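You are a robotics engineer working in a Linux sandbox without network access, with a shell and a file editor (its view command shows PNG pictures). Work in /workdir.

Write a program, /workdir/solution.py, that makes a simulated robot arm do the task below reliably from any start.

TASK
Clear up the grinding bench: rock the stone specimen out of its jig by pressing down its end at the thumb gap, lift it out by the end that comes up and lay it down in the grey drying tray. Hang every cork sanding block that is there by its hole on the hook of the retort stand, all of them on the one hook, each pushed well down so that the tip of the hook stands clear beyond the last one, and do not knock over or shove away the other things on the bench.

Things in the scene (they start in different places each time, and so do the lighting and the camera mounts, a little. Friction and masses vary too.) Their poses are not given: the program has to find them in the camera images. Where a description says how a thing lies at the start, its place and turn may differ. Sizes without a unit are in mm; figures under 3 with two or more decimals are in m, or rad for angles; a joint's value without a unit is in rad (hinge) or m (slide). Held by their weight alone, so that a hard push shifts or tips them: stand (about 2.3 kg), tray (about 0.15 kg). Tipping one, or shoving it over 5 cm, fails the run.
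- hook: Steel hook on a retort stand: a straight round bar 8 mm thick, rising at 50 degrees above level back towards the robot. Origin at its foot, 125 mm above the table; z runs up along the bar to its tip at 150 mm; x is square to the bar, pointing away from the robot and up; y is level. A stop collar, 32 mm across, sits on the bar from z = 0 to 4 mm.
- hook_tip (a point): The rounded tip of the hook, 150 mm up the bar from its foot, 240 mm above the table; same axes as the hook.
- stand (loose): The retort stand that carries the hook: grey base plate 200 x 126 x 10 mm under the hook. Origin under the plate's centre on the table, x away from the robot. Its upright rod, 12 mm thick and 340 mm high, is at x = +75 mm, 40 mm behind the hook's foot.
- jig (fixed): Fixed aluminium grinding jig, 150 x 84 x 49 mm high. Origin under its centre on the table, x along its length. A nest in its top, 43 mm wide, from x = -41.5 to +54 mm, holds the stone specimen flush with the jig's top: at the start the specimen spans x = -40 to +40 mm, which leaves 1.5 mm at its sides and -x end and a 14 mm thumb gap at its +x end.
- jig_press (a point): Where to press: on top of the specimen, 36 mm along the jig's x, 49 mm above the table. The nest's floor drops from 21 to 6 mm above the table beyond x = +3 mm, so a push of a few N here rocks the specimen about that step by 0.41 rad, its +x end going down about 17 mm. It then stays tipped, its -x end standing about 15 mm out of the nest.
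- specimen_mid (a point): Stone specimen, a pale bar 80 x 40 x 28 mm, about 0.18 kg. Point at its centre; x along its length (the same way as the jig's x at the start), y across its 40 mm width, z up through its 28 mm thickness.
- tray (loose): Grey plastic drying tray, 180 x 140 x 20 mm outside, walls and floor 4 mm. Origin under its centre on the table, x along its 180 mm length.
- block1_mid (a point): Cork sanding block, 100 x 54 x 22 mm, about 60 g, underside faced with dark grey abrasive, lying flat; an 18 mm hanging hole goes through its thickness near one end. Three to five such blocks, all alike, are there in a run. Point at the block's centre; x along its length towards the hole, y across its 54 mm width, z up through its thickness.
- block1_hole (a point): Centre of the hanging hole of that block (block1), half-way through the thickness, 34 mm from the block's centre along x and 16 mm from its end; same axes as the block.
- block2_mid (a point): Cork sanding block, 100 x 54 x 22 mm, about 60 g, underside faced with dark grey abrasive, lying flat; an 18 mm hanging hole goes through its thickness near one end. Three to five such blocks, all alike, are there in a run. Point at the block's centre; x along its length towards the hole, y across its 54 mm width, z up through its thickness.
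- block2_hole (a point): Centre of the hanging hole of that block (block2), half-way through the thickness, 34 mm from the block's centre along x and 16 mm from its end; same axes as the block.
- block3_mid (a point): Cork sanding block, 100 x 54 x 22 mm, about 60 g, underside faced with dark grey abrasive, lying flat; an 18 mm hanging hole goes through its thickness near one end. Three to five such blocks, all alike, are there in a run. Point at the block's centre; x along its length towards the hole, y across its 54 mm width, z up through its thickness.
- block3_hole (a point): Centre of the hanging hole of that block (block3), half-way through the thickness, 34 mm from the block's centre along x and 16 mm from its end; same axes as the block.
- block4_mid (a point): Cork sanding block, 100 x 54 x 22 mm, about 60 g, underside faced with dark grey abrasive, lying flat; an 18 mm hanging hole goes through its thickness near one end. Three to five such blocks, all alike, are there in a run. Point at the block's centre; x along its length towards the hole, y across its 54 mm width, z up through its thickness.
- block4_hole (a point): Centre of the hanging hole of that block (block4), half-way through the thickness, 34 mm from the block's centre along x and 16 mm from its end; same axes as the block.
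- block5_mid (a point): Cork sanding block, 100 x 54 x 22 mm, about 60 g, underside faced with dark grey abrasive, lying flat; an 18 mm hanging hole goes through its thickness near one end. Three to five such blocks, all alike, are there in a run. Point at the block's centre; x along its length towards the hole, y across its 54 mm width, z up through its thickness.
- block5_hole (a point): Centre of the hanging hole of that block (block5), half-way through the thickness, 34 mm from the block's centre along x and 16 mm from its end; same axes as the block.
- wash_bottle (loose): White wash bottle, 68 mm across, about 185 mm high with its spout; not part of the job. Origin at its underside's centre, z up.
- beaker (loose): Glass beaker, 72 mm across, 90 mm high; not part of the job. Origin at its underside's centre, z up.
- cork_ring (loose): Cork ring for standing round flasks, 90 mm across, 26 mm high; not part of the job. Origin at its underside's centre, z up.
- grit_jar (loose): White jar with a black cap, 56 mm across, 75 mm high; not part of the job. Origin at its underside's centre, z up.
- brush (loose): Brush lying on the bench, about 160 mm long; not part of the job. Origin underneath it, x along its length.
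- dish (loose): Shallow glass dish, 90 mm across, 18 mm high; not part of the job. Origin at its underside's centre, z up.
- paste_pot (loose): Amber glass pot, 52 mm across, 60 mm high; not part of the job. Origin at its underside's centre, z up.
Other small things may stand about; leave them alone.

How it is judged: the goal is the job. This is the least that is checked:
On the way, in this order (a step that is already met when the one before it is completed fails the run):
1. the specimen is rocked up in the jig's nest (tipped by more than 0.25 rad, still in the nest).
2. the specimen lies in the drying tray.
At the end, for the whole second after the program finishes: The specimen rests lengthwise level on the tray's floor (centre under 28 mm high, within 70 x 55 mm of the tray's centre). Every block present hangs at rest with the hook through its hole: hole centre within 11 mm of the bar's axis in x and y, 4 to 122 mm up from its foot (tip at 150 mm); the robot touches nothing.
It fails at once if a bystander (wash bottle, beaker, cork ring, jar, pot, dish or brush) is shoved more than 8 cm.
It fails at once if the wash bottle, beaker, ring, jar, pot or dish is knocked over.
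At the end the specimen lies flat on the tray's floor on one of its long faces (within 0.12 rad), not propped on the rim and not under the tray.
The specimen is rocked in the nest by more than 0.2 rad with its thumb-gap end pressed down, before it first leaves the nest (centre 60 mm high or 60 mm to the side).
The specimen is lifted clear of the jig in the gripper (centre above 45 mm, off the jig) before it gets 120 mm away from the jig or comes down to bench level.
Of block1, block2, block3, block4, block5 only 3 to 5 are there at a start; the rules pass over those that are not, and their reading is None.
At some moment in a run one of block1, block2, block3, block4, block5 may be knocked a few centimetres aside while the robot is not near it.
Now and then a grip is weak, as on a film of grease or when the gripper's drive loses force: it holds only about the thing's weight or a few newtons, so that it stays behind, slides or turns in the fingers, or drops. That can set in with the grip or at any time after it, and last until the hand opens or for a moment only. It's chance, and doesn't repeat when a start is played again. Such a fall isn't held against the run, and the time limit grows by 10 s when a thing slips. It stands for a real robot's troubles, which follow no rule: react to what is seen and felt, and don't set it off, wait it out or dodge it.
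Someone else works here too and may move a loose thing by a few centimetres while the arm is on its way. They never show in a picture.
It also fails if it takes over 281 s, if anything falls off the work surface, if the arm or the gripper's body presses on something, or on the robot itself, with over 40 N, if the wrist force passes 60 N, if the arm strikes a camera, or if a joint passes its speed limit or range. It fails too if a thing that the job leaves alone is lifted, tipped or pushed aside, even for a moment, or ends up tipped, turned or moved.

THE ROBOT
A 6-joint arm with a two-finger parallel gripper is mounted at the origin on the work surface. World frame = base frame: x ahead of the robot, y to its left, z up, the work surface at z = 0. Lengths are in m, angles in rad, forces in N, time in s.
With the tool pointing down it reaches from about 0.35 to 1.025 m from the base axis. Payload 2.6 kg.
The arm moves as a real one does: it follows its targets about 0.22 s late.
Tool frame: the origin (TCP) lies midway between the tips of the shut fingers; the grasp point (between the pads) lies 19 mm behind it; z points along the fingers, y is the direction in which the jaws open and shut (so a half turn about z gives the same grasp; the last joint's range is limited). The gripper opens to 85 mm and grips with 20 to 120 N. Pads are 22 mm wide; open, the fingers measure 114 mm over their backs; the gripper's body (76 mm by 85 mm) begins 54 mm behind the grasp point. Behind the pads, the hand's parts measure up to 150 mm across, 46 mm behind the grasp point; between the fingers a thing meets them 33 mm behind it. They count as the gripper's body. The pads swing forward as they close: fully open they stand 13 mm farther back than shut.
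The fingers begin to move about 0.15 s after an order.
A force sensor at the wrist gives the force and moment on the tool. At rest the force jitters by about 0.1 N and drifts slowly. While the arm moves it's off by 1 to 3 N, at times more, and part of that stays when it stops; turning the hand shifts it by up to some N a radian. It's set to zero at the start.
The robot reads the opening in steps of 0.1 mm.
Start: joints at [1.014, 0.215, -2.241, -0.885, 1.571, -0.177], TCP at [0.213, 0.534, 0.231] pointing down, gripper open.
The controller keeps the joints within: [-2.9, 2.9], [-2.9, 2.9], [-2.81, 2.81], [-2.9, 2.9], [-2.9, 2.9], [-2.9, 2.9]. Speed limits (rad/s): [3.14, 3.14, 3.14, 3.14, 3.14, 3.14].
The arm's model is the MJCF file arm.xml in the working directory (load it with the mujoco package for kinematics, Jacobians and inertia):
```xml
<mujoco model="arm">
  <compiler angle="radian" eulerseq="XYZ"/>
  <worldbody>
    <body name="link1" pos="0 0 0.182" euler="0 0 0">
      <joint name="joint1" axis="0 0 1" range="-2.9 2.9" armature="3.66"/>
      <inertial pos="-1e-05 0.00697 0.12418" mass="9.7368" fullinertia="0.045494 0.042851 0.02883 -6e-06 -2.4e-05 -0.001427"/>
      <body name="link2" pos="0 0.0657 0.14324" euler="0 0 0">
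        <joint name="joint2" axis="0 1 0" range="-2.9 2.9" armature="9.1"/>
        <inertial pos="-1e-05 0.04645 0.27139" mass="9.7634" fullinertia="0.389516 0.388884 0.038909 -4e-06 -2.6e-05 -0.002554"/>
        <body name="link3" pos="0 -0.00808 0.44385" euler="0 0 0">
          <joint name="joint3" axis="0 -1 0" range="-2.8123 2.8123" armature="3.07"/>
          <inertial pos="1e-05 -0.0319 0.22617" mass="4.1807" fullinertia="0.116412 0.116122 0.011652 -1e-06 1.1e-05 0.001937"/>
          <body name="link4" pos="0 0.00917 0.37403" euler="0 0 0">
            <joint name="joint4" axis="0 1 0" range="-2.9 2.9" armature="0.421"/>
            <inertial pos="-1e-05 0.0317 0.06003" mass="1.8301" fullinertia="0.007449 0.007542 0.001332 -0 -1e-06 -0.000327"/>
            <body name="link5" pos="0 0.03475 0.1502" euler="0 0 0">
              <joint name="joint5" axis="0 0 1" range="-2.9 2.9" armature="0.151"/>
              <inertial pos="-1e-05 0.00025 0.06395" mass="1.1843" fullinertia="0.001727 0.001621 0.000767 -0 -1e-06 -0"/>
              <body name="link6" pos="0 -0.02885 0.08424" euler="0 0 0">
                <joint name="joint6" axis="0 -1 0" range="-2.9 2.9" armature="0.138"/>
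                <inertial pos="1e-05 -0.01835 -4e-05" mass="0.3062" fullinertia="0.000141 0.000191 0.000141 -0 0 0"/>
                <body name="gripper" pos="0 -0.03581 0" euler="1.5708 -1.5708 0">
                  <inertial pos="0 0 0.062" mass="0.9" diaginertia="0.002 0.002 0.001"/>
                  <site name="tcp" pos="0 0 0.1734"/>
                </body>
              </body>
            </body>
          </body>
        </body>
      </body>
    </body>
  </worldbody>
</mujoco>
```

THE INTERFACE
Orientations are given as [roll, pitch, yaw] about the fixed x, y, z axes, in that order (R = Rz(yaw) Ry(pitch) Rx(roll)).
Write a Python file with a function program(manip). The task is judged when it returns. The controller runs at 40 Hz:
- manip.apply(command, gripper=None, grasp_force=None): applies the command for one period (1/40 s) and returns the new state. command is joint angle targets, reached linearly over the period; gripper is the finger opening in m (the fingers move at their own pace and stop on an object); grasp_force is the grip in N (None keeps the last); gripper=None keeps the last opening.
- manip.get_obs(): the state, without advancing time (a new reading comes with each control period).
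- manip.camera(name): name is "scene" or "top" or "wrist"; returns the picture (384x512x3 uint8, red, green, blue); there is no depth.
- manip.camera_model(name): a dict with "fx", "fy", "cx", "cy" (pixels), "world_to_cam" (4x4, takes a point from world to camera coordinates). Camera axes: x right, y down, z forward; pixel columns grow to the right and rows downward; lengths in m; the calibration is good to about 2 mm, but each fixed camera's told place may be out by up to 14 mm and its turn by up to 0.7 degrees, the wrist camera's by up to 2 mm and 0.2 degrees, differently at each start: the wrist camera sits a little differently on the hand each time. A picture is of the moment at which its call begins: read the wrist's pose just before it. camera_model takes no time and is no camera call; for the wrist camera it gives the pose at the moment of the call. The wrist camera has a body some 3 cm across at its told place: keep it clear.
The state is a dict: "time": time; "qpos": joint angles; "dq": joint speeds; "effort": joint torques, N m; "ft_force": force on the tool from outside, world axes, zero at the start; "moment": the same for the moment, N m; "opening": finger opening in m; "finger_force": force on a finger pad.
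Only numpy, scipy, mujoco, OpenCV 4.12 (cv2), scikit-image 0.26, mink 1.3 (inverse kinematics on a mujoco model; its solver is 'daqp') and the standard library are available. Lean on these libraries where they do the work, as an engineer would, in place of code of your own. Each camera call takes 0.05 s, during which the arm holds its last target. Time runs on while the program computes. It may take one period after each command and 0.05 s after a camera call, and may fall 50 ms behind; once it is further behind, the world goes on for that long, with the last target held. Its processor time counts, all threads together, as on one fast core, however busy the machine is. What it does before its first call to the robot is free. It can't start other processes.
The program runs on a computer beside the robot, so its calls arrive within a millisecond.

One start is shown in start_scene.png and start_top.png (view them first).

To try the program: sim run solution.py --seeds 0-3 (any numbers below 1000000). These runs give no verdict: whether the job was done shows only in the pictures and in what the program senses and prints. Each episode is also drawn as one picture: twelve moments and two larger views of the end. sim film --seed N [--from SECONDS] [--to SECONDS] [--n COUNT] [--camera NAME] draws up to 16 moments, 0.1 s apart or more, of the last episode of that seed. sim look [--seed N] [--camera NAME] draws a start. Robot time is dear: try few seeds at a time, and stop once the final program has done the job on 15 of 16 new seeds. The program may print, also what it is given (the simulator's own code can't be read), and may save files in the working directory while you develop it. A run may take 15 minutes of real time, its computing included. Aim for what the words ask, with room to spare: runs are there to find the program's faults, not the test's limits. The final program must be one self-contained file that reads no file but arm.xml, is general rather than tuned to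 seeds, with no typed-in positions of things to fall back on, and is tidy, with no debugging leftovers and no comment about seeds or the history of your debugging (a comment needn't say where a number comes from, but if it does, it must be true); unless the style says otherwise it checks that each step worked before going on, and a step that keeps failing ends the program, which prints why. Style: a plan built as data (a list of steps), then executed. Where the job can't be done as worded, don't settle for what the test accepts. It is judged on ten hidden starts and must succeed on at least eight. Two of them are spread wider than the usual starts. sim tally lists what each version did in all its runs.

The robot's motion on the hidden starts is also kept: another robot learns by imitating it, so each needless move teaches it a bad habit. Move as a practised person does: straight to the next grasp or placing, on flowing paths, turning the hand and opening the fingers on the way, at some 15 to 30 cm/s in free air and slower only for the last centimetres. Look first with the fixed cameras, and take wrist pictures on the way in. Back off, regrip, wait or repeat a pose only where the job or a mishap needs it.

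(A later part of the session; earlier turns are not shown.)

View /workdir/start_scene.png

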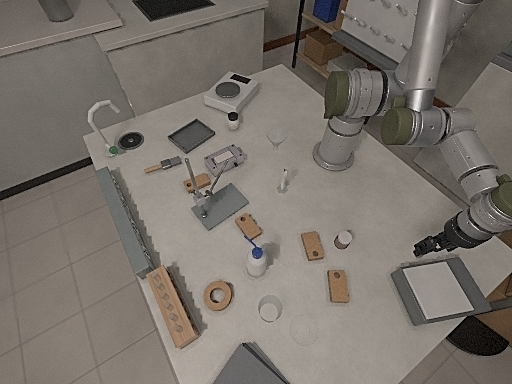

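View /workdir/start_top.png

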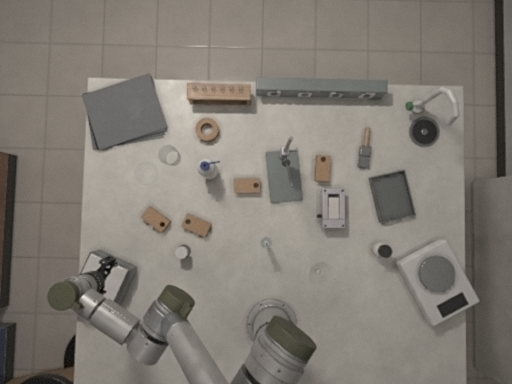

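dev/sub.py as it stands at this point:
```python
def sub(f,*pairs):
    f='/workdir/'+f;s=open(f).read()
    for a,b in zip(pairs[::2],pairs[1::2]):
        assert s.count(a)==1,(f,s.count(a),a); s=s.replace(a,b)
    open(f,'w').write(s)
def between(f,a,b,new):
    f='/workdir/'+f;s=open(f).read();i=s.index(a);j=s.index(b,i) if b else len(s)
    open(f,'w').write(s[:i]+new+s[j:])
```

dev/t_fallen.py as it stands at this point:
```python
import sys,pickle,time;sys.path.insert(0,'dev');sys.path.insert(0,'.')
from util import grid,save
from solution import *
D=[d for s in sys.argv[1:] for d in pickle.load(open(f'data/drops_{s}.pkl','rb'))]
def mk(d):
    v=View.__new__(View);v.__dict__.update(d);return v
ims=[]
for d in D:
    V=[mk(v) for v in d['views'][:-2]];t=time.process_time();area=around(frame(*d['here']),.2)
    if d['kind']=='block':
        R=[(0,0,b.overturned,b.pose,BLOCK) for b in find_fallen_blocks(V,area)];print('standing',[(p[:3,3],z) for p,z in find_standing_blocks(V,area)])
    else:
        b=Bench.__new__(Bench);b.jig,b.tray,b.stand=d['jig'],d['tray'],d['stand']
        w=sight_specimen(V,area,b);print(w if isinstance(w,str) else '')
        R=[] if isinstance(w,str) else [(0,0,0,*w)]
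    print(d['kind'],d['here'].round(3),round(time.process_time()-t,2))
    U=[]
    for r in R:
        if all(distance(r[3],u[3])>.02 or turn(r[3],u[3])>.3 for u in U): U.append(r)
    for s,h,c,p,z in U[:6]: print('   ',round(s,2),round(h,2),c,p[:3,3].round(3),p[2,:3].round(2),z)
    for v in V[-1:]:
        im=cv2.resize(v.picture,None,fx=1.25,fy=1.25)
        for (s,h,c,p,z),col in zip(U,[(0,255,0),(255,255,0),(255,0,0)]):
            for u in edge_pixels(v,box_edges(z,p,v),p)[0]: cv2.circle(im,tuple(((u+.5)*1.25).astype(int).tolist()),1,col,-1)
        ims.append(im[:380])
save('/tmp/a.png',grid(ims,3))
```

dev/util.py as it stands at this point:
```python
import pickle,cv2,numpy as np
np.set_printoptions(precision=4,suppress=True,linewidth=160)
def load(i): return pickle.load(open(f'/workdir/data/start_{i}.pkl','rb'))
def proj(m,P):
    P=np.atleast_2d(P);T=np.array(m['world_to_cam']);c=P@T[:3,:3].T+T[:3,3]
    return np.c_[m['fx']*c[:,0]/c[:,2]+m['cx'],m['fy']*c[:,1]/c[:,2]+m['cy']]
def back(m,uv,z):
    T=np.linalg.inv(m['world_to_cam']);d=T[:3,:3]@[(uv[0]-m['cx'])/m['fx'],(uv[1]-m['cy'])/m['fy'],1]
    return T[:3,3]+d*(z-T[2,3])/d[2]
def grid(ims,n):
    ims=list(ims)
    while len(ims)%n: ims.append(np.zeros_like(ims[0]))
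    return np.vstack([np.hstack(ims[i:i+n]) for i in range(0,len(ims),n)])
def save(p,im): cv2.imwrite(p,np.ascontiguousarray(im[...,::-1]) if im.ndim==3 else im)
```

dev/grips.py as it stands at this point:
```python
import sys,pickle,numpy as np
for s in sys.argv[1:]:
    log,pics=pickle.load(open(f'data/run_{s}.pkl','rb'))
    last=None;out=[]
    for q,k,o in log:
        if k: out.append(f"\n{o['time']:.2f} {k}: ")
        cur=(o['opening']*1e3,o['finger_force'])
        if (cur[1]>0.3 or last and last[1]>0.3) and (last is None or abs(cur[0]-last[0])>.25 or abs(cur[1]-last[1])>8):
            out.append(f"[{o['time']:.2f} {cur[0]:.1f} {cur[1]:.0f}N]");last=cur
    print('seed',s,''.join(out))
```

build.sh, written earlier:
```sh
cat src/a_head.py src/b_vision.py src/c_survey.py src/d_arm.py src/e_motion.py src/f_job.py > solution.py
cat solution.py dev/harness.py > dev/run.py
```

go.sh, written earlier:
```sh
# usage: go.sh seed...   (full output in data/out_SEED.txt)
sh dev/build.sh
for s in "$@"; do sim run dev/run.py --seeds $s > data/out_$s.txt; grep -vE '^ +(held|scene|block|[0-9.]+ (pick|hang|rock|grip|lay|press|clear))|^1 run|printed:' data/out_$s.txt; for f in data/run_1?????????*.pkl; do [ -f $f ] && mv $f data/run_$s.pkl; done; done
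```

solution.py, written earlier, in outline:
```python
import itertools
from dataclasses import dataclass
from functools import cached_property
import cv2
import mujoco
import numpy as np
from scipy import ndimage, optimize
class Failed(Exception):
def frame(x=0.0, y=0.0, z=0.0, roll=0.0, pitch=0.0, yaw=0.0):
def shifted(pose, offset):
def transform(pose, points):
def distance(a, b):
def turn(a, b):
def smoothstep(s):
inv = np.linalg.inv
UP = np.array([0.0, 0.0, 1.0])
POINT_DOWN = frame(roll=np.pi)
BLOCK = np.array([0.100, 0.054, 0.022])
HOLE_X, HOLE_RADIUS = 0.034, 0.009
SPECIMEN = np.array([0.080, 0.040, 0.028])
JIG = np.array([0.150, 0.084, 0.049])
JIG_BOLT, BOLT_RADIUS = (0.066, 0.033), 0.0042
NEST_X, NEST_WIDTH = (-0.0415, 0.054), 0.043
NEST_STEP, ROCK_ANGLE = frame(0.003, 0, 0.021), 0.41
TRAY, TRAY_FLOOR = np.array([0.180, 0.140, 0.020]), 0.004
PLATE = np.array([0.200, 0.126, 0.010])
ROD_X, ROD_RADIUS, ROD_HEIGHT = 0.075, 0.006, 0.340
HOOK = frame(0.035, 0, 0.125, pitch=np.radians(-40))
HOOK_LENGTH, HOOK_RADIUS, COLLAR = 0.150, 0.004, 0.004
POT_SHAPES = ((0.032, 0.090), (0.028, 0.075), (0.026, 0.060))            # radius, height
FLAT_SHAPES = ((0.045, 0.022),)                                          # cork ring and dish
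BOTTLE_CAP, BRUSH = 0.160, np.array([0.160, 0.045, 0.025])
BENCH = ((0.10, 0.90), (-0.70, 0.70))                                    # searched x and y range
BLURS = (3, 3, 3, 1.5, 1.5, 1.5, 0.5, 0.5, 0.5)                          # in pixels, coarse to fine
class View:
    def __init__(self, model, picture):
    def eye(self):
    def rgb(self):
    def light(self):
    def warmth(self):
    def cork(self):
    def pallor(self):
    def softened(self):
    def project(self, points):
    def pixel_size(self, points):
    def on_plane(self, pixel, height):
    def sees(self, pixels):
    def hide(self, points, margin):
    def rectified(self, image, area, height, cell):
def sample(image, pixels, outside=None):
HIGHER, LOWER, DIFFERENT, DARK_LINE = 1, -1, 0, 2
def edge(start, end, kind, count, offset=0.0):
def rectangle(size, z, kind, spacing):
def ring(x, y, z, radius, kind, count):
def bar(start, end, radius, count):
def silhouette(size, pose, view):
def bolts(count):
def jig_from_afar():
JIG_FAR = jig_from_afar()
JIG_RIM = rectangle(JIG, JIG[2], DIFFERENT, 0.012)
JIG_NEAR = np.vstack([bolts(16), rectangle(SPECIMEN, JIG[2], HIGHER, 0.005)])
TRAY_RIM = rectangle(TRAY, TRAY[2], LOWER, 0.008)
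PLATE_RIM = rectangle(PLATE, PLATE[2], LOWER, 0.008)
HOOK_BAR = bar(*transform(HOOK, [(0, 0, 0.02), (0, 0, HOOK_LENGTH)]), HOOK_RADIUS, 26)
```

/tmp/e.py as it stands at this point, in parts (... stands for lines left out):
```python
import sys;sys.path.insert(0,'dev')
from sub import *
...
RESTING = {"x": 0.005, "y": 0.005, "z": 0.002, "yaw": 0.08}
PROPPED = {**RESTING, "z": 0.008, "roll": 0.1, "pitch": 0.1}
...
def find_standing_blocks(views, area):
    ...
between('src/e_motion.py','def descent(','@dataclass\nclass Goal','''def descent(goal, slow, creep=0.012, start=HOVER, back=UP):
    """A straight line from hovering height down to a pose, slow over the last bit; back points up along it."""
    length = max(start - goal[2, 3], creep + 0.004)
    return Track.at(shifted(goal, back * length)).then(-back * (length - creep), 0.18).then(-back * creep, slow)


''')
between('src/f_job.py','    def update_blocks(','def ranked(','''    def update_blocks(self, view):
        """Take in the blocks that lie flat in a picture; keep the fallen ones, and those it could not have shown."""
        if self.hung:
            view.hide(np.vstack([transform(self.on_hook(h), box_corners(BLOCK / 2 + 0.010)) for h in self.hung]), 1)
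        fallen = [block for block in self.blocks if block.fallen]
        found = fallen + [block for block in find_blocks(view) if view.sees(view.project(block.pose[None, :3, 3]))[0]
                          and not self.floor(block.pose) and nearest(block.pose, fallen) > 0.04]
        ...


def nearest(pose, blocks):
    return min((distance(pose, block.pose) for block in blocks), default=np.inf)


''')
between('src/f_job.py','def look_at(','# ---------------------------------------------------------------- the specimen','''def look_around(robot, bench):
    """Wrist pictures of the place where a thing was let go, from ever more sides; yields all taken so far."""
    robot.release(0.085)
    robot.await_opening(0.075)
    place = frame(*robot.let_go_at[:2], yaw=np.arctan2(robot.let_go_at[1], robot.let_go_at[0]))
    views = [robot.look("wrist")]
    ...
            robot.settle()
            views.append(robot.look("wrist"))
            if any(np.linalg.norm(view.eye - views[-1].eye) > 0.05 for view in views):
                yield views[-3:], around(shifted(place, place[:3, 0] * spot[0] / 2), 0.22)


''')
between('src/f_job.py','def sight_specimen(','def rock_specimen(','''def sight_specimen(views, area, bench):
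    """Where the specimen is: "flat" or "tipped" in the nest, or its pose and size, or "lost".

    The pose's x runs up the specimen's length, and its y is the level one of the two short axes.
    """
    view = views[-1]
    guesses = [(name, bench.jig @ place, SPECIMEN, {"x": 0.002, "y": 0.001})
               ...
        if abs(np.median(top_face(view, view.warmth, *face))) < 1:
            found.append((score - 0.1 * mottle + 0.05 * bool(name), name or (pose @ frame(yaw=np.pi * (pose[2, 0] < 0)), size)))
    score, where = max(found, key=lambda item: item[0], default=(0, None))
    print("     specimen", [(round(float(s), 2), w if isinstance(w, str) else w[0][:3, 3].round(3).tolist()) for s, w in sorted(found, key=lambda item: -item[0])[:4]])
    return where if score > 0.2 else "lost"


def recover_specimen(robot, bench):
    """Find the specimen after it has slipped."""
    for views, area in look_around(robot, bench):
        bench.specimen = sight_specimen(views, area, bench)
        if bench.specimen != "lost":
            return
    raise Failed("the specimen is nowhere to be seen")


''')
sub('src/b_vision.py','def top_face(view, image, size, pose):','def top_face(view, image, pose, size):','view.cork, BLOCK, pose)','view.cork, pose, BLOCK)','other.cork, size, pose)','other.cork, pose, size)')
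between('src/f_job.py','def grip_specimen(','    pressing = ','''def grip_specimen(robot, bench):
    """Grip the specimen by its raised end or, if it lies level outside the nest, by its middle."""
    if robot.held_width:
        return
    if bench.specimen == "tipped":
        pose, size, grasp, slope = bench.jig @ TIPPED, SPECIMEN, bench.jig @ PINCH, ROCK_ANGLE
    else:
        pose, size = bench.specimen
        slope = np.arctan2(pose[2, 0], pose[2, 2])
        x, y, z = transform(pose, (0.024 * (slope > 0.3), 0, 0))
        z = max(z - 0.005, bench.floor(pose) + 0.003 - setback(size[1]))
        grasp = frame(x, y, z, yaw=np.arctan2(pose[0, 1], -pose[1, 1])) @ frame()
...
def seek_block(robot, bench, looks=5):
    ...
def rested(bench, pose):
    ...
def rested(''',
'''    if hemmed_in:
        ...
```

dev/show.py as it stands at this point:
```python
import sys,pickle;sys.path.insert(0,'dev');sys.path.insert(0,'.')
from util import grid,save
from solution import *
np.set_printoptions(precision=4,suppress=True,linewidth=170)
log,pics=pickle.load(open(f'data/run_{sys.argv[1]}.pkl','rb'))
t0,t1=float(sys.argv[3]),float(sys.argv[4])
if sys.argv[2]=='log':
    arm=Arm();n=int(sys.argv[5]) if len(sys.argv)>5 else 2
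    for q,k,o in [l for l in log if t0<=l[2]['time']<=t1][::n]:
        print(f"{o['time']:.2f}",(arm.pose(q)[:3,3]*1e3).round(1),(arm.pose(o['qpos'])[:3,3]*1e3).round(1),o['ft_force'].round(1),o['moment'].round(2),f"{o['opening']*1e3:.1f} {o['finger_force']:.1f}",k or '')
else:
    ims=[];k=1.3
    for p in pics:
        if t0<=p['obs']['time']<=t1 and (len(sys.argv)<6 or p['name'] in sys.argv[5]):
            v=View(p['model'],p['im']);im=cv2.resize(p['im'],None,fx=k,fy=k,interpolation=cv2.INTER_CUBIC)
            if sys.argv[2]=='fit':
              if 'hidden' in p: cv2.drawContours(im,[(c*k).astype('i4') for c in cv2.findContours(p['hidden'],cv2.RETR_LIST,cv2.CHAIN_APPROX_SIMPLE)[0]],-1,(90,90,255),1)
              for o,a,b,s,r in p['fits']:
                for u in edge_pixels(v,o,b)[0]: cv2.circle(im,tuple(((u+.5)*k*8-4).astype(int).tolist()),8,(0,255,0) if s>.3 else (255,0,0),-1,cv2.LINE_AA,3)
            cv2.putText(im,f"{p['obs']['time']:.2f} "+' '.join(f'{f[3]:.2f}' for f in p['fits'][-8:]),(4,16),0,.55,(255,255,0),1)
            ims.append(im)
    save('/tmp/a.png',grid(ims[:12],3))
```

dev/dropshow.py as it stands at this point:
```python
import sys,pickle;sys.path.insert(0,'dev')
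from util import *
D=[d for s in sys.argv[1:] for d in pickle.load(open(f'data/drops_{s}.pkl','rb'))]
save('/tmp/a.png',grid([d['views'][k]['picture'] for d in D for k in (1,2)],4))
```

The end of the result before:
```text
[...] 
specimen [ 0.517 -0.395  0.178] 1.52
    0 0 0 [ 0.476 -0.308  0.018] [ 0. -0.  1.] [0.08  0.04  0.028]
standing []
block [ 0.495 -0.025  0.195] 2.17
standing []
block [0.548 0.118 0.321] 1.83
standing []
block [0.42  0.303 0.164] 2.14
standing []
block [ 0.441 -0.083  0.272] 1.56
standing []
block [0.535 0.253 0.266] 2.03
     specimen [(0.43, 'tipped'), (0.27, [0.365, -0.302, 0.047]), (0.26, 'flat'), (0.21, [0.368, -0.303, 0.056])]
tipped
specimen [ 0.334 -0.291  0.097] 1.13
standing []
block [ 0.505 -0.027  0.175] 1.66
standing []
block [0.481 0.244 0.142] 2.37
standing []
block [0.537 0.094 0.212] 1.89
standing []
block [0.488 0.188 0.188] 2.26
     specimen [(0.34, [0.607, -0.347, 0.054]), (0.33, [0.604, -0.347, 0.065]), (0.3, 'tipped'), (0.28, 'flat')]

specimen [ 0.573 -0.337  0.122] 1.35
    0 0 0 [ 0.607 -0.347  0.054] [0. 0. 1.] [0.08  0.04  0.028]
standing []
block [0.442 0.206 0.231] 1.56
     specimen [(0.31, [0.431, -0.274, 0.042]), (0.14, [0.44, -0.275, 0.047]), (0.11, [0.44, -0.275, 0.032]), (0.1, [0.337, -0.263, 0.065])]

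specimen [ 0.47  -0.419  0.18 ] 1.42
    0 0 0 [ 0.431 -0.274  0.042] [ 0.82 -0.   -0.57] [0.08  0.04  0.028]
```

```bash
cd /workdir && export OMP_NUM_THREADS=1 OPENBLAS_NUM_THREADS=1 && cat > /tmp/e.py <<'E'
import sys;sys.path.insert(0,'dev')
from sub import *
between('src/f_job.py','def sight_specimen(','def recover_specimen(','''def specimen_guesses(views, area, bench):
    """(name, pose, size, reach) for the ways in which the specimen may lie, in the nest and outside it."""
    for name, place in (("flat", FLUSH), ("tipped", TIPPED)):
        yield name, bench.jig @ place, SPECIMEN, {"x": 0.003, "y": 0.001}
    for pitch in (0.9, 1.25, 1.57, 1.8):
        place = frame(0.006 + 0.02 * pitch, 0, 0.047, pitch=pitch - np.pi / 2)
        yield None, bench.jig @ place, SPECIMEN[::-1], {"x": 0.006, "z": 0.003, "pitch": 0.12}
    for size in (SPECIMEN, SPECIMEN[[0, 2, 1]], SPECIMEN[::-1]):
        for pose in resting_boxes(views, views[-1].light, HIGHER, size, (0.003, JIG[2]), area):
            if abs(pose[2, 3] - size[2] / 2 - bench.floor(pose)) < 0.008:
                yield None, pose, size, RESTING


def sight_specimen(views, area, bench):
    """Where the specimen is: "flat" or "tipped" in the nest, "lost", or its pose (x up its length) and size."""
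    found = [(0.2, "lost")]
    for name, pose, size, reach in specimen_guesses(views, area, bench):
        pose, score = fit_box(views, size, pose, reach)
        mottle = min(np.std(top_face(view, view.light, pose, size)) for view in views)
        if mottle < 1.2 and abs(np.median(top_face(views[-1], views[-1].warmth, pose, size))) < 1:
            if size[2] > size[0]:
                pose, size = pose @ frame(yaw=np.pi * (pose[2, 0] > 0)) @ frame(pitch=-np.pi / 2), SPECIMEN
            found.append((score - 0.1 * mottle + 0.12 * bool(name), name or (pose, size)))
    print("     specimen", [(round(float(s), 2), w if isinstance(w, str) else w[0][:3, 3].round(3).tolist()) for s, w in sorted(found, key=lambda item: -item[0])[:4]])
    return max(found, key=lambda item: item[0])[1]


''')
sub('src/f_job.py','yaw=np.arctan2(pose[0, 1], -pose[1, 1]))','yaw=np.arctan2(-pose[0, 1], pose[1, 1]))')
E
python /tmp/e.py; sh dev/build.sh;  python dev/t_fallen.py 5 6 13a 22a | grep -A3 '^ *specimen' | grep -vE 'block|standing|False'
FAULTS="(1,(1.5,.25,0.045)),(3,(1.8,0.4,0.056)),(5,(2.4,0.4,0.056))" sh dev/go.sh 13
```

```text
     specimen [(0.23, [0.476, -0.308, 0.018]), (0.2, 'lost'), (0.09, [0.523, -0.408, 0.024]), (0.07, [0.515, -0.411, 0.019])]

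specimen [ 0.517 -0.395  0.178] 1.09
    0 0 0 [ 0.476 -0.308  0.018] [ 0. -0.  1.] [0.08  0.04  0.028]
--
     specimen [(0.5, 'flat'), (0.46, 'tipped'), (0.41, [0.365, -0.302, 0.034]), (0.24, [0.37, -0.303, 0.049])]
flat
specimen [ 0.334 -0.291  0.097] 1.21
--
     specimen [(0.37, 'tipped'), (0.34, [0.607, -0.347, 0.054]), (0.33, 'flat'), (0.32, [0.611, -0.349, 0.053])]
tipped
specimen [ 0.573 -0.337  0.122] 1.24
     specimen [(0.36, [0.431, -0.274, 0.044]), (0.2, 'lost'), (0.18, [0.442, -0.275, 0.041]), (0.14, [0.44, -0.275, 0.047])]

specimen [ 0.47  -0.419  0.18 ] 1.34
    0 0 0 [ 0.431 -0.274  0.044] [ 0.81 -0.    0.58] [0.08  0.04  0.028]
seed 13: ran (90.84 s, 7.69 s of it while the program computed)
  peaks (forces smoothed over 0.04 s; joint_speed as a share of its limit): {'wrist_N': 15.13, 'joint_speed': 0.64}; upsets: ['tray was moved 32 mm at 2.9 s', 'block1 knocked at 50.0 s']
    9.6 s, lay the specimen in the tray: it slipped out of the fingers
         specimen [(0.25, 'tipped'), (0.23, [0.52, -0.22, 0.034]), (0.21, 'flat'), (0.2, 'lost')]
    15.6 s, grip the specimen: no firm grip: the fingers closed to 24 mm for 40 mm
         specimen [(0.2, 'lost'), (0.04, 'tipped'), (0.03, 'flat'), (-0.0, [0.449, -0.047, 0.017])]
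         specimen [(0.36, [0.602, -0.13, 0.01]), (0.28, 'flat'), (0.21, [0.518, -0.223, 0.036]), (0.21, [0.484, -0.041, 0.015])]
         specimen held 0.21
         specimen held 0.19
    24.5 s, lay the specimen in the tray: the specimen has turned in the fingers
         specimen held 0.14
    25.0 s, lay the specimen in the tray: it slipped out of the fingers
         specimen [(0.2, 'lost'), (0.05, [0.47, -0.089, 0.025]), (0.03, 'tipped'), (0.02, 'flat')]
         specimen [(0.2, 'lost'), (0.2, [0.471, -0.03, 0.003]), (0.03, 'tipped'), (0.02, 'flat')]
         specimen [(0.2, 'lost'), (0.06, [0.475, -0.091, 0.02]), (0.06, [0.466, -0.224, 0.041]), (0.03, 'tipped')]
         specimen [(0.2, 'lost'), (0.08, [0.521, -0.214, 0.021]), (0.06, 'flat'), (0.05, 'tipped')]
         specimen [(0.24, [0.512, -0.125, 0.05]), (0.2, 'lost'), (0.13, [0.407, -0.109, 0.009]), (0.12, [0.556, -0.21, 0.058])]
         specimen held 0.0
         specimen held 0.0
         laid 0.04 [-0.009 -0.008  0.018]
         specimen [(0.54, [0.472, -0.13, 0.016]), (0.22, [0.476, -0.125, 0.015]), (0.2, 'lost'), (0.17, [0.496, -0.12, 0.042])]
         gap 0.0385 False 1
         hook [ 0.0025 -0.0051  0.    ] 0.4 0.43
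         hook [-0.0007  0.0018  0.    ] 0.47 0.51
    47.2 s, hang block 1: the block has shifted in the fingers
    47.7 s, pick block 1: it slipped out of the fingers
         fallen []
         fallen [([0.447, 0.212, 0.012], [0.02, 0.04], False)]
         fallen [([0.448, 0.212, 0.012], [0.0, 0.0], False)]
         fallen [([0.448, 0.212, 0.011], [0.01, -0.06], False), ([0.339, 0.145, 0.011], [0.04, 0.0], True)]
         gap 0.0307 False 1
         hung 0.0296 0.015 False -1 [ 0.07  0.64 -1.63  1.5  -1.53  2.81]
         gap 0.0347 False 1
         hung 0.0642 0.037 False 1 [ 0.16  0.98 -2.46 -2.38  1.43  0.23]
         gap 0.0219 False 1
         hung 0.0675 0.059 False 1 [ 0.16  0.98 -2.46 -2.38  1.43  0.24]
         gap 0.0251 False 1
         hung 0.0828 0.081 False 1 [ 0.17  0.94 -2.5  -2.38  1.43  0.24]
    Done: the specimen is in the tray and 4 blocks are on the hook.
seed 13 drawn, picture: /workdir/pics/film_43_13.png
```

```bash
cd /workdir && export OMP_NUM_THREADS=1 OPENBLAS_NUM_THREADS=1 && python dev/show.py 13 raw 8 44 wrist; python - <<'E'
import sys,pickle;sys.path.insert(0,'dev')
from util import *
log,pics=pickle.load(open('data/run_13.pkl','rb'))
ims=[]
for p in pics:
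    if p['name']=='wrist' and 8<p['obs']['time']<66:
        im=p['im'].copy();cv2.putText(im,f"{p['obs']['time']:.1f}",(4,20),0,.7,(255,255,0),2);ims.append(cv2.resize(im,None,fx=.75,fy=.75))
save('/tmp/a.png',grid(ims[:35],5))
E
python dev/grips.py 13 | cut -c1-200 | head -24; sim tally | tail -2
```

View /tmp/a.png

```text
seed 13 
0.68 {'gripper': 0.0}: [5.28 0.0 1N]
5.76 {'gripper': 0.056}: [5.91 2.5 0N]
6.73 {'gripper': 0.0, 'grasp_force': 80}: [6.98 39.1 18N][7.01 36.9 82N]
8.26 {'gripper': 0.045}: 
8.28 {'gripper': 0.045}: 
8.31 {'gripper': 0.045}: 
8.33 {'gripper': 0.045}: 
8.36 {'gripper': 0.045}: 
8.38 {'gripper': 0.045}: 
8.41 {'gripper': 0.045}: [8.41 39.2 19N]
8.43 {'gripper': 0.045}: [8.43 42.6 0N]
8.46 {'gripper': 0.045}: 
8.48 {'gripper': 0.045}: 
8.51 {'gripper': 0.0}: 
8.53 {'gripper': 0.0}: 
8.56 {'gripper': 0.0}: 
8.58 {'gripper': 0.0}: 
8.61 {'gripper': 0.0}: 
8.63 {'gripper': 0.0}: 
8.66 {'gripper': 0.0}: 
8.68 {'gripper': 0.0}: 
8.71 {'gripper': 0.0}: 
8.73 {'gripper': 0.0}: 
version 16, dev/run.py: 1 runs, on seeds 13; peak wrist force 15 N, highest fall 116 mm, largest shift of a thing to be left alone 0 mm
The program as it stands hasn't run.
```

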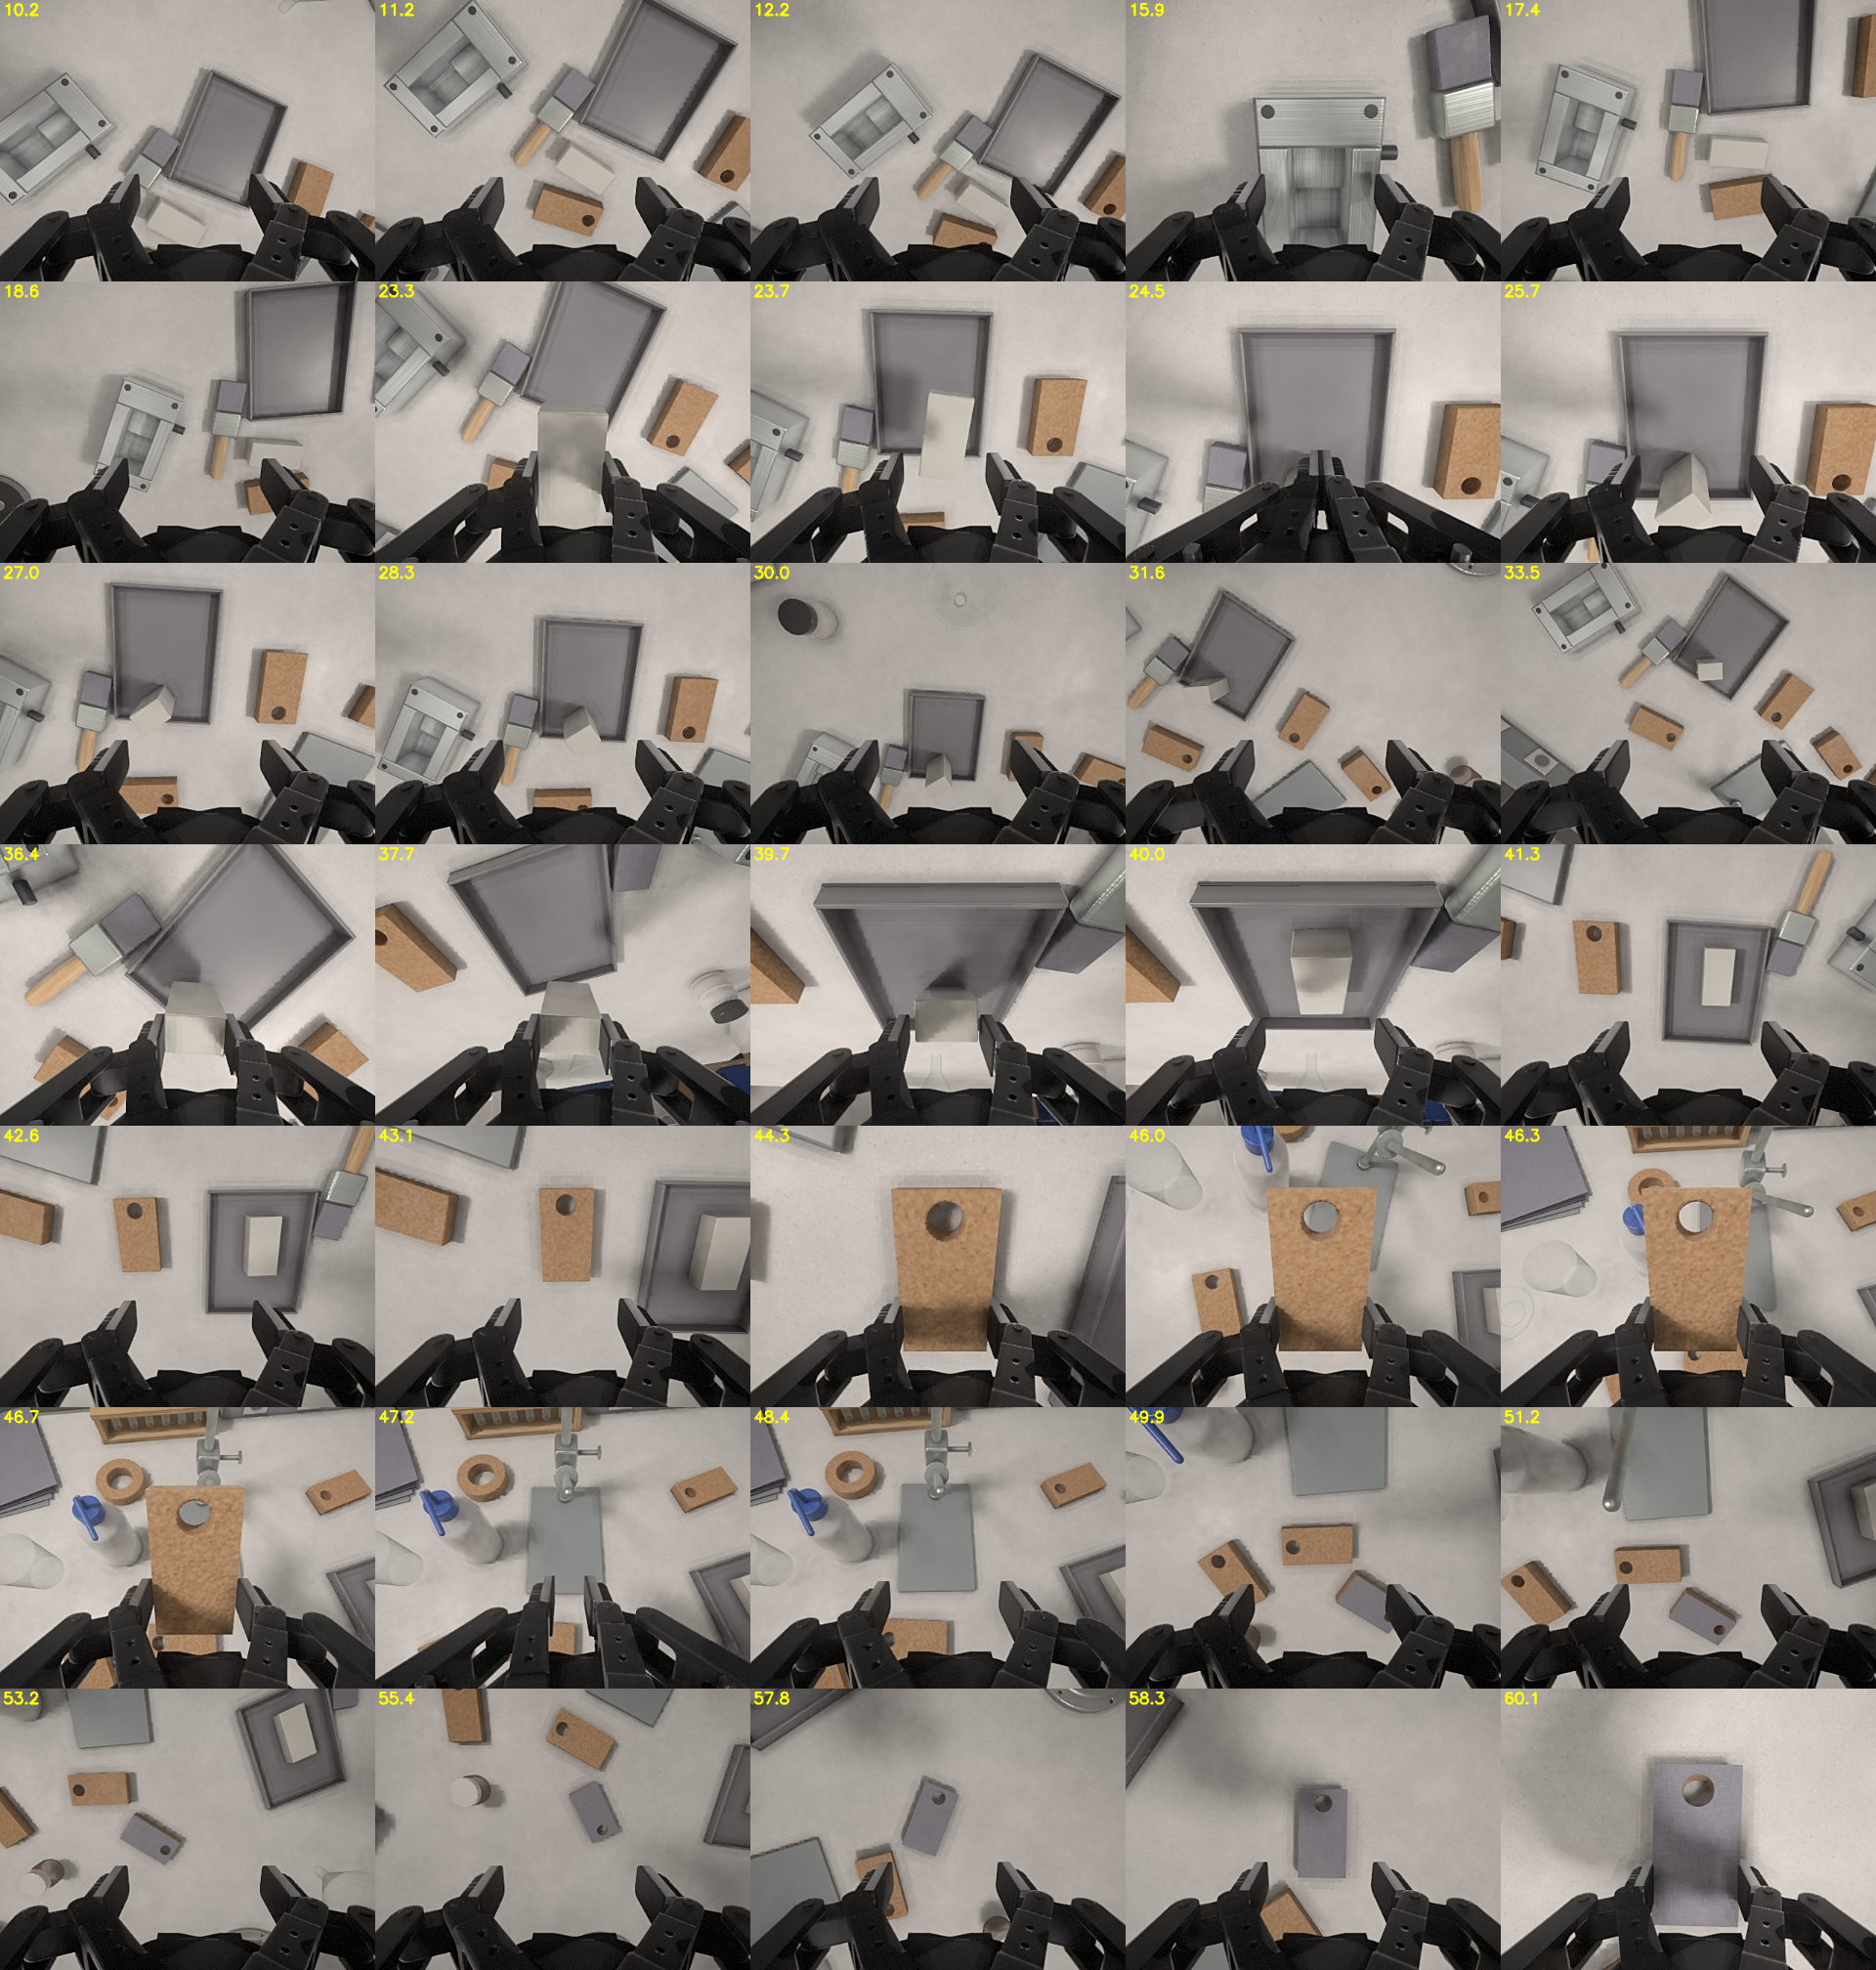

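```bash
cd /workdir && export OMP_NUM_THREADS=1 OPENBLAS_NUM_THREADS=1 && cp data/run_13.pkl data/run_13f.pkl && cat > dev/t_spec.py <<'E'
import sys,pickle,time;sys.path.insert(0,'dev');sys.path.insert(0,'.')
from util import grid,save
from solution import *
arm=Arm()
log,pics=pickle.load(open('data/run_13f.pkl','rb'))
def view(t):
    p=min((p for p in pics if p['name']=='wrist'),key=lambda p:abs(p['obs']['time']-t));v=View(p['model'],p['im'])
    for h,c in finger_boxes(p['obs']['opening']): v.hide(transform(arm.pose(p['obs']['qpos']),box_corners(h,c)),2)
    return v
def mk(d):
    v=View.__new__(View);v.__dict__.update(d);return v
def bench(d):
    b=Bench.__new__(Bench);b.jig,b.tray,b.stand=d['jig'],d['tray'],d['stand'];return b
d13=pickle.load(open('data/drops_13a.pkl','rb'))[0]
cases=[(f'13f {ts} want {w}',[view(t) for t in ts],around(frame(.53,-.15),.22),bench(d13)) for ts,w in (((10.2,11.2),'.60 -.13'),((10.2,11.2,12.2),'.60 -.13'),((15.9,17.4,18.6),'.60 -.13'),((25.7,27),'.51 -.125'),((25.7,27,28.3),'.51 -.125'),((28.3,30,31.6),'.51 -.125'),((40,41.3),'.47 -.13'))]
for s in ('5','6','13a','22a'):
    d=pickle.load(open(f'data/drops_{s}.pkl','rb'))[0]
    cases.append((s,[mk(v) for v in d['views'][:-2]],around(frame(*d['here']),.22),bench(d)))
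for name,V,area,b in cases:
    print(name);t=time.process_time()
    if len(sys.argv)>1:
        R=[]
        for n,p,z,r in specimen_guesses(V,area,b):
            p,s=fit_box(V,z,p,r);R.append((round(s,2),n,p[:3,3].round(3),z,[(round(float(np.std(top_face(v,v.light,p,z))),2),round(float(np.median(top_face(v,v.warmth,p,z))),2)) for v in V]))
        for r in sorted(R,key=lambda r:-r[0])[:5]: print('   ',*r)
    else: sight_specimen(V,area,b)
for ts in ((48.4,49.9,51.2),(49.9,51.2,53.2)):
    V=[view(t) for t in ts];area=around(frame(.48,.2),.22)
    for p in resting_boxes(V,V[-1].pallor,LOWER,BLOCK,(.003,.02),area) if len(sys.argv)>1 else []:
        q,s=fit_box(V,BLOCK,p,PROPPED);print(p[:3,3].round(3),q[:3,3].round(3),round(s,2),[[round(edge_strength(v,HOLE_RIM,e)[0],2) for v in V] for e in (q,q@frame(yaw=np.pi))])
    print([(b.pose[:3,3],b.overturned) for b in find_fallen_blocks(V,area)])
E
python dev/t_spec.py v
```

```text
13f (10.2, 11.2) want .60 -.13
    0.39 None [ 0.527 -0.218  0.04 ] [0.028 0.04  0.08 ] [(1.15, -0.66), (0.68, -0.56)]
    0.21 None [ 0.561 -0.2    0.021] [0.08  0.028 0.04 ] [(1.06, -0.23), (0.62, -0.11)]
    0.18 None [ 0.557 -0.309  0.069] [0.08  0.04  0.028] [(1.13, -0.33), (1.21, -0.23)]
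    0.15 tipped [ 0.591 -0.343  0.038] [0.08  0.04  0.028] [(0.8, -0.45), (0.77, -0.35)]
    0.12 flat [ 0.588 -0.344  0.035] [0.08  0.04  0.028] [(0.74, -0.44), (0.95, -0.33)]
13f (10.2, 11.2, 12.2) want .60 -.13
    0.27 None [ 0.516 -0.219  0.032] [0.028 0.04  0.08 ] [(0.27, -0.66), (0.21, -0.56), (1.29, -0.6)]
    0.23 None [ 0.556 -0.154  0.019] [0.08  0.028 0.04 ] [(0.87, 0.02), (0.65, 0.12), (1.3, 0.03)]
    0.22 None [ 0.641 -0.357  0.059] [0.028 0.04  0.08 ] [(1.47, -0.62), (1.67, -0.24), (1.14, -0.38)]
    0.21 tipped [ 0.591 -0.345  0.038] [0.08  0.04  0.028] [(0.78, -0.46), (0.75, -0.35), (0.98, -0.39)]
    0.21 None [ 0.484 -0.031  0.005] [0.08  0.04  0.028] [(4.63, 0.02), (0.21, 0.11), (0.38, 0.02)]
13f (15.9, 17.4, 18.6) want .60 -.13
    0.36 None [ 0.602 -0.13   0.01 ] [0.08  0.04  0.028] [(1.17, 0.36), (0.05, 0.26), (1.85, 0.24)]
    0.24 flat [ 0.588 -0.342  0.035] [0.08  0.04  0.028] [(1.42, -0.3), (0.86, -0.44), (0.94, -0.37)]
    0.23 None [ 0.559 -0.152  0.004] [0.08  0.028 0.04 ] [(3.33, 0.07), (0.44, 0.05), (0.35, 0.04)]
    0.23 None [ 0.518 -0.224  0.037] [0.028 0.04  0.08 ] [(2.8, -0.14), (0.53, -0.62), (1.22, -0.65)]
    0.2 None [ 0.48  -0.041  0.014] [0.08  0.04  0.028] [(0.0, 0.04), (0.43, 0.04), (0.21, 0.02)]
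13f (25.7, 27) want .51 -.125
    0.22 None [0.438 0.019 0.023] [0.08  0.04  0.028] [(0.22, 4.39), (0.3, 4.23)]
    0.07 None [ 0.47  -0.089  0.025] [0.08  0.028 0.04 ] [(0.89, -0.21), (0.1, -0.26)]
    0.0 flat [ 0.592 -0.343  0.035] [0.08  0.04  0.028] [(2.62, -0.21), (1.04, -0.31)]
    0.0 tipped [ 0.597 -0.345  0.035] [0.08  0.04  0.028] [(2.29, -0.19), (0.86, -0.31)]
    0.0 None [ 0.615 -0.35   0.047] [0.028 0.04  0.08 ] [(2.96, -0.13), (0.32, -0.31)]
13f (25.7, 27, 28.3) want .51 -.125
    0.22 None [0.438 0.027 0.015] [0.08  0.04  0.028] [(0.2, 4.41), (0.17, 4.27), (0.15, 4.26)]
    0.07 None [ 0.497 -0.214  0.049] [0.028 0.04  0.08 ] [(3.74, 0.02), (0.98, 0.01), (0.87, -0.67)]
    0.0 flat [ 0.592 -0.343  0.035] [0.08  0.04  0.028] [(2.62, -0.21), (1.04, -0.31), (1.13, -0.53)]
    0.0 tipped [ 0.597 -0.345  0.035] [0.08  0.04  0.028] [(2.29, -0.19), (0.86, -0.31), (0.93, -0.57)]
    0.0 None [ 0.615 -0.35   0.047] [0.028 0.04  0.08 ] [(2.96, -0.13), (0.32, -0.31), (1.14, -0.59)]
13f (28.3, 30, 31.6) want .51 -.125
    0.22 None [0.446 0.027 0.02 ] [0.08  0.04  0.028] [(1.07, 4.28), (3.0, 0.2), (0.73, 4.12)]
    0.22 None [0.443 0.021 0.036] [0.08  0.028 0.04 ] [(1.15, 4.34), (3.0, 0.23), (1.2, 4.15)]
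    0.16 None [ 0.515 -0.236  0.009] [0.08  0.04  0.028] [(1.2, -0.02), (2.57, -0.14), (1.18, -0.03)]
    0.13 None [ 0.52  -0.212  0.02 ] [0.08  0.028 0.04 ] [(0.83, -0.66), (0.57, -0.7), (1.34, -0.61)]
    0.08 None [ 0.524 -0.192  0.041] [0.028 0.04  0.08 ] [(1.39, -0.07), (0.85, 0.02), (0.8, -0.26)]
13f (40, 41.3) want .47 -.13
    0.54 None [ 0.472 -0.13   0.016] [0.08  0.04  0.028] [(0.89, 0.32), (0.08, 0.19)]
    0.22 None [ 0.476 -0.125  0.015] [0.08  0.028 0.04 ] [(0.91, 0.31), (0.07, 0.19)]
    0.18 None [ 0.485 -0.086  0.023] [0.08  0.028 0.04 ] [(1.58, -0.18), (0.21, -0.25)]
    0.13 None [ 0.407 -0.128  0.016] [0.08  0.04  0.028] [(1.02, -0.1), (0.2, -0.26)]
    0.12 None [ 0.51  -0.166  0.014] [0.08  0.028 0.04 ] [(1.07, -0.2), (0.75, -0.26)]
5
    0.25 flat [ 0.386 -0.231  0.035] [0.08  0.04  0.028] [(2.79, -0.78), (1.98, -0.66), (1.98, -0.64)]
    0.2 None [ 0.476 -0.307  0.015] [0.08  0.04  0.028] [(5.42, 0.11), (0.2, 0.07), (0.41, 0.07)]
    0.19 tipped [ 0.387 -0.233  0.037] [0.08  0.04  0.028] [(3.61, -0.77), (2.0, -0.64), (1.94, -0.63)]
    0.17 None [ 0.42  -0.263  0.06 ] [0.08  0.04  0.028] [(5.09, -0.59), (1.86, -0.56), (2.09, -0.57)]
    0.17 None [ 0.434 -0.274  0.056] [0.08  0.04  0.028] [(5.7, -0.49), (1.51, -0.52), (2.13, -0.54)]
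6
    0.43 flat [ 0.366 -0.298  0.035] [0.08  0.04  0.028] [(0.61, 0.12), (0.48, 0.09), (0.59, 0.1)]
    0.42 None [ 0.365 -0.302  0.034] [0.028 0.04  0.08 ] [(0.86, 0.07), (0.08, 0.0), (0.22, -0.04)]
    0.4 tipped [ 0.365 -0.298  0.032] [0.08  0.04  0.028] [(0.68, 0.11), (0.64, 0.09), (0.57, 0.1)]
    0.25 None [ 0.37  -0.303  0.049] [0.028 0.04  0.08 ] [(0.65, 0.1), (0.95, 0.09), (0.19, 0.11)]
    0.23 None [ 0.363 -0.303  0.061] [0.08  0.028 0.04 ] [(1.19, 0.1), (1.76, 0.07), (0.37, 0.1)]
13a
    0.42 None [ 0.606 -0.347  0.053] [0.08  0.04  0.028] [(0.71, 0.22), (0.9, 0.22), (0.56, 0.25)]
    0.35 None [ 0.631 -0.354  0.037] [0.028 0.04  0.08 ] [(1.21, 0.2), (1.49, 0.18), (0.83, 0.26)]
    0.32 flat [ 0.59  -0.34   0.035] [0.08  0.04  0.028] [(1.17, 0.22), (1.64, 0.22), (1.06, 0.24)]
    0.32 None [ 0.611 -0.349  0.053] [0.028 0.04  0.08 ] [(0.35, 0.22), (0.09, 0.22), (0.83, 0.25)]
    0.31 tipped [ 0.589 -0.341  0.039] [0.08  0.04  0.028] [(1.44, 0.22), (1.56, 0.22), (0.57, 0.25)]
22a
    0.37 None [ 0.431 -0.274  0.044] [0.028 0.04  0.08 ] [(0.05, 0.23), (0.05, 0.04), (0.08, -0.06)]
    0.3 None [ 0.573 -0.306  0.022] [0.08  0.04  0.028] [(1.82, 4.49), (1.86, 4.51), (1.8, 4.28)]
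    0.2 None [ 0.56  -0.3    0.014] [0.08  0.028 0.04 ] [(1.17, 4.45), (1.21, 3.59), (1.15, 4.37)]
    0.19 None [ 0.442 -0.275  0.041] [0.028 0.04  0.08 ] [(0.14, 0.22), (0.1, 0.03), (0.73, -0.07)]
    0.18 None [ 0.555 -0.324  0.045] [0.028 0.04  0.08 ] [(0.54, 4.37), (1.74, 4.45), (2.4, 3.98)]
[0.44  0.381 0.014] [0.435 0.393 0.028] 0.0 [[np.float64(0.0), np.float64(0.02), np.float64(0.28)], [np.float64(0.0), np.float64(-0.0), np.float64(0.0)]]
[0.453 0.197 0.014] [0.45  0.212 0.017] 0.53 [[np.float64(0.0), np.float64(0.32), np.float64(0.31)], [np.float64(0.0), np.float64(-0.01), np.float64(-0.01)]]
[0.449 0.354 0.014] [0.422 0.345 0.01 ] 0.0 [[np.float64(0.0), np.float64(0.31), np.float64(0.03)], [np.float64(0.0), np.float64(0.0), np.float64(0.0)]]
[0.363 0.136 0.031] [0.363 0.136 0.031] 0.0 [[np.float64(0.0), np.float64(0.04), np.float64(0.0)], [np.float64(0.0), np.float64(0.0), np.float64(0.0)]]
[0.443 0.368 0.031] [0.438 0.391 0.028] 0.09 [[np.float64(0.0), np.float64(-0.01), np.float64(0.33)], [np.float64(0.0), np.float64(0.02), np.float64(0.0)]]
[0.648 0.38  0.031] [0.648 0.38  0.031] 0.0 [[np.float64(0.0), np.float64(0.0), np.float64(0.0)], [np.float64(-0.01), np.float64(0.04), np.float64(0.07)]]
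[(array([0.4474, 0.2125, 0.0118]), False)]
[0.433 0.378 0.014] [0.433 0.394 0.025] 0.44 [[np.float64(0.03), np.float64(0.26), np.float64(0.0)], [np.float64(-0.01), np.float64(0.0), np.float64(0.05)]]
[0.556 0.118 0.014] [ 0.558  0.122 -0.006] 0.29 [[np.float64(-0.01), np.float64(0.01), np.float64(0.02)], [np.float64(0.02), np.float64(0.01), np.float64(0.0)]]
[0.348 0.133 0.014] [0.348 0.133 0.014] 0.0 [[np.float64(0.06), np.float64(0.0), np.float64(0.07)], [np.float64(0.0), np.float64(0.0), np.float64(0.02)]]
[0.436 0.365 0.031] [0.436 0.384 0.036] 0.43 [[np.float64(0.01), np.float64(0.27), np.float64(0.0)], [np.float64(-0.0), np.float64(0.0), np.float64(0.05)]]
[0.554 0.116 0.031] [0.559 0.125 0.004] 0.23 [[np.float64(0.0), np.float64(0.03), np.float64(-0.01)], [np.float64(0.0), np.float64(-0.01), np.float64(0.0)]]
[0.351 0.13  0.031] [0.351 0.13  0.031] 0.0 [[np.float64(0.05), np.float64(0.0), np.float64(0.03)], [np.float64(0.0), np.float64(0.0), np.float64(0.01)]]
[(array([0.4479, 0.212 , 0.0122]), False), (array([0.436 , 0.3918, 0.028 ]), False)]
```

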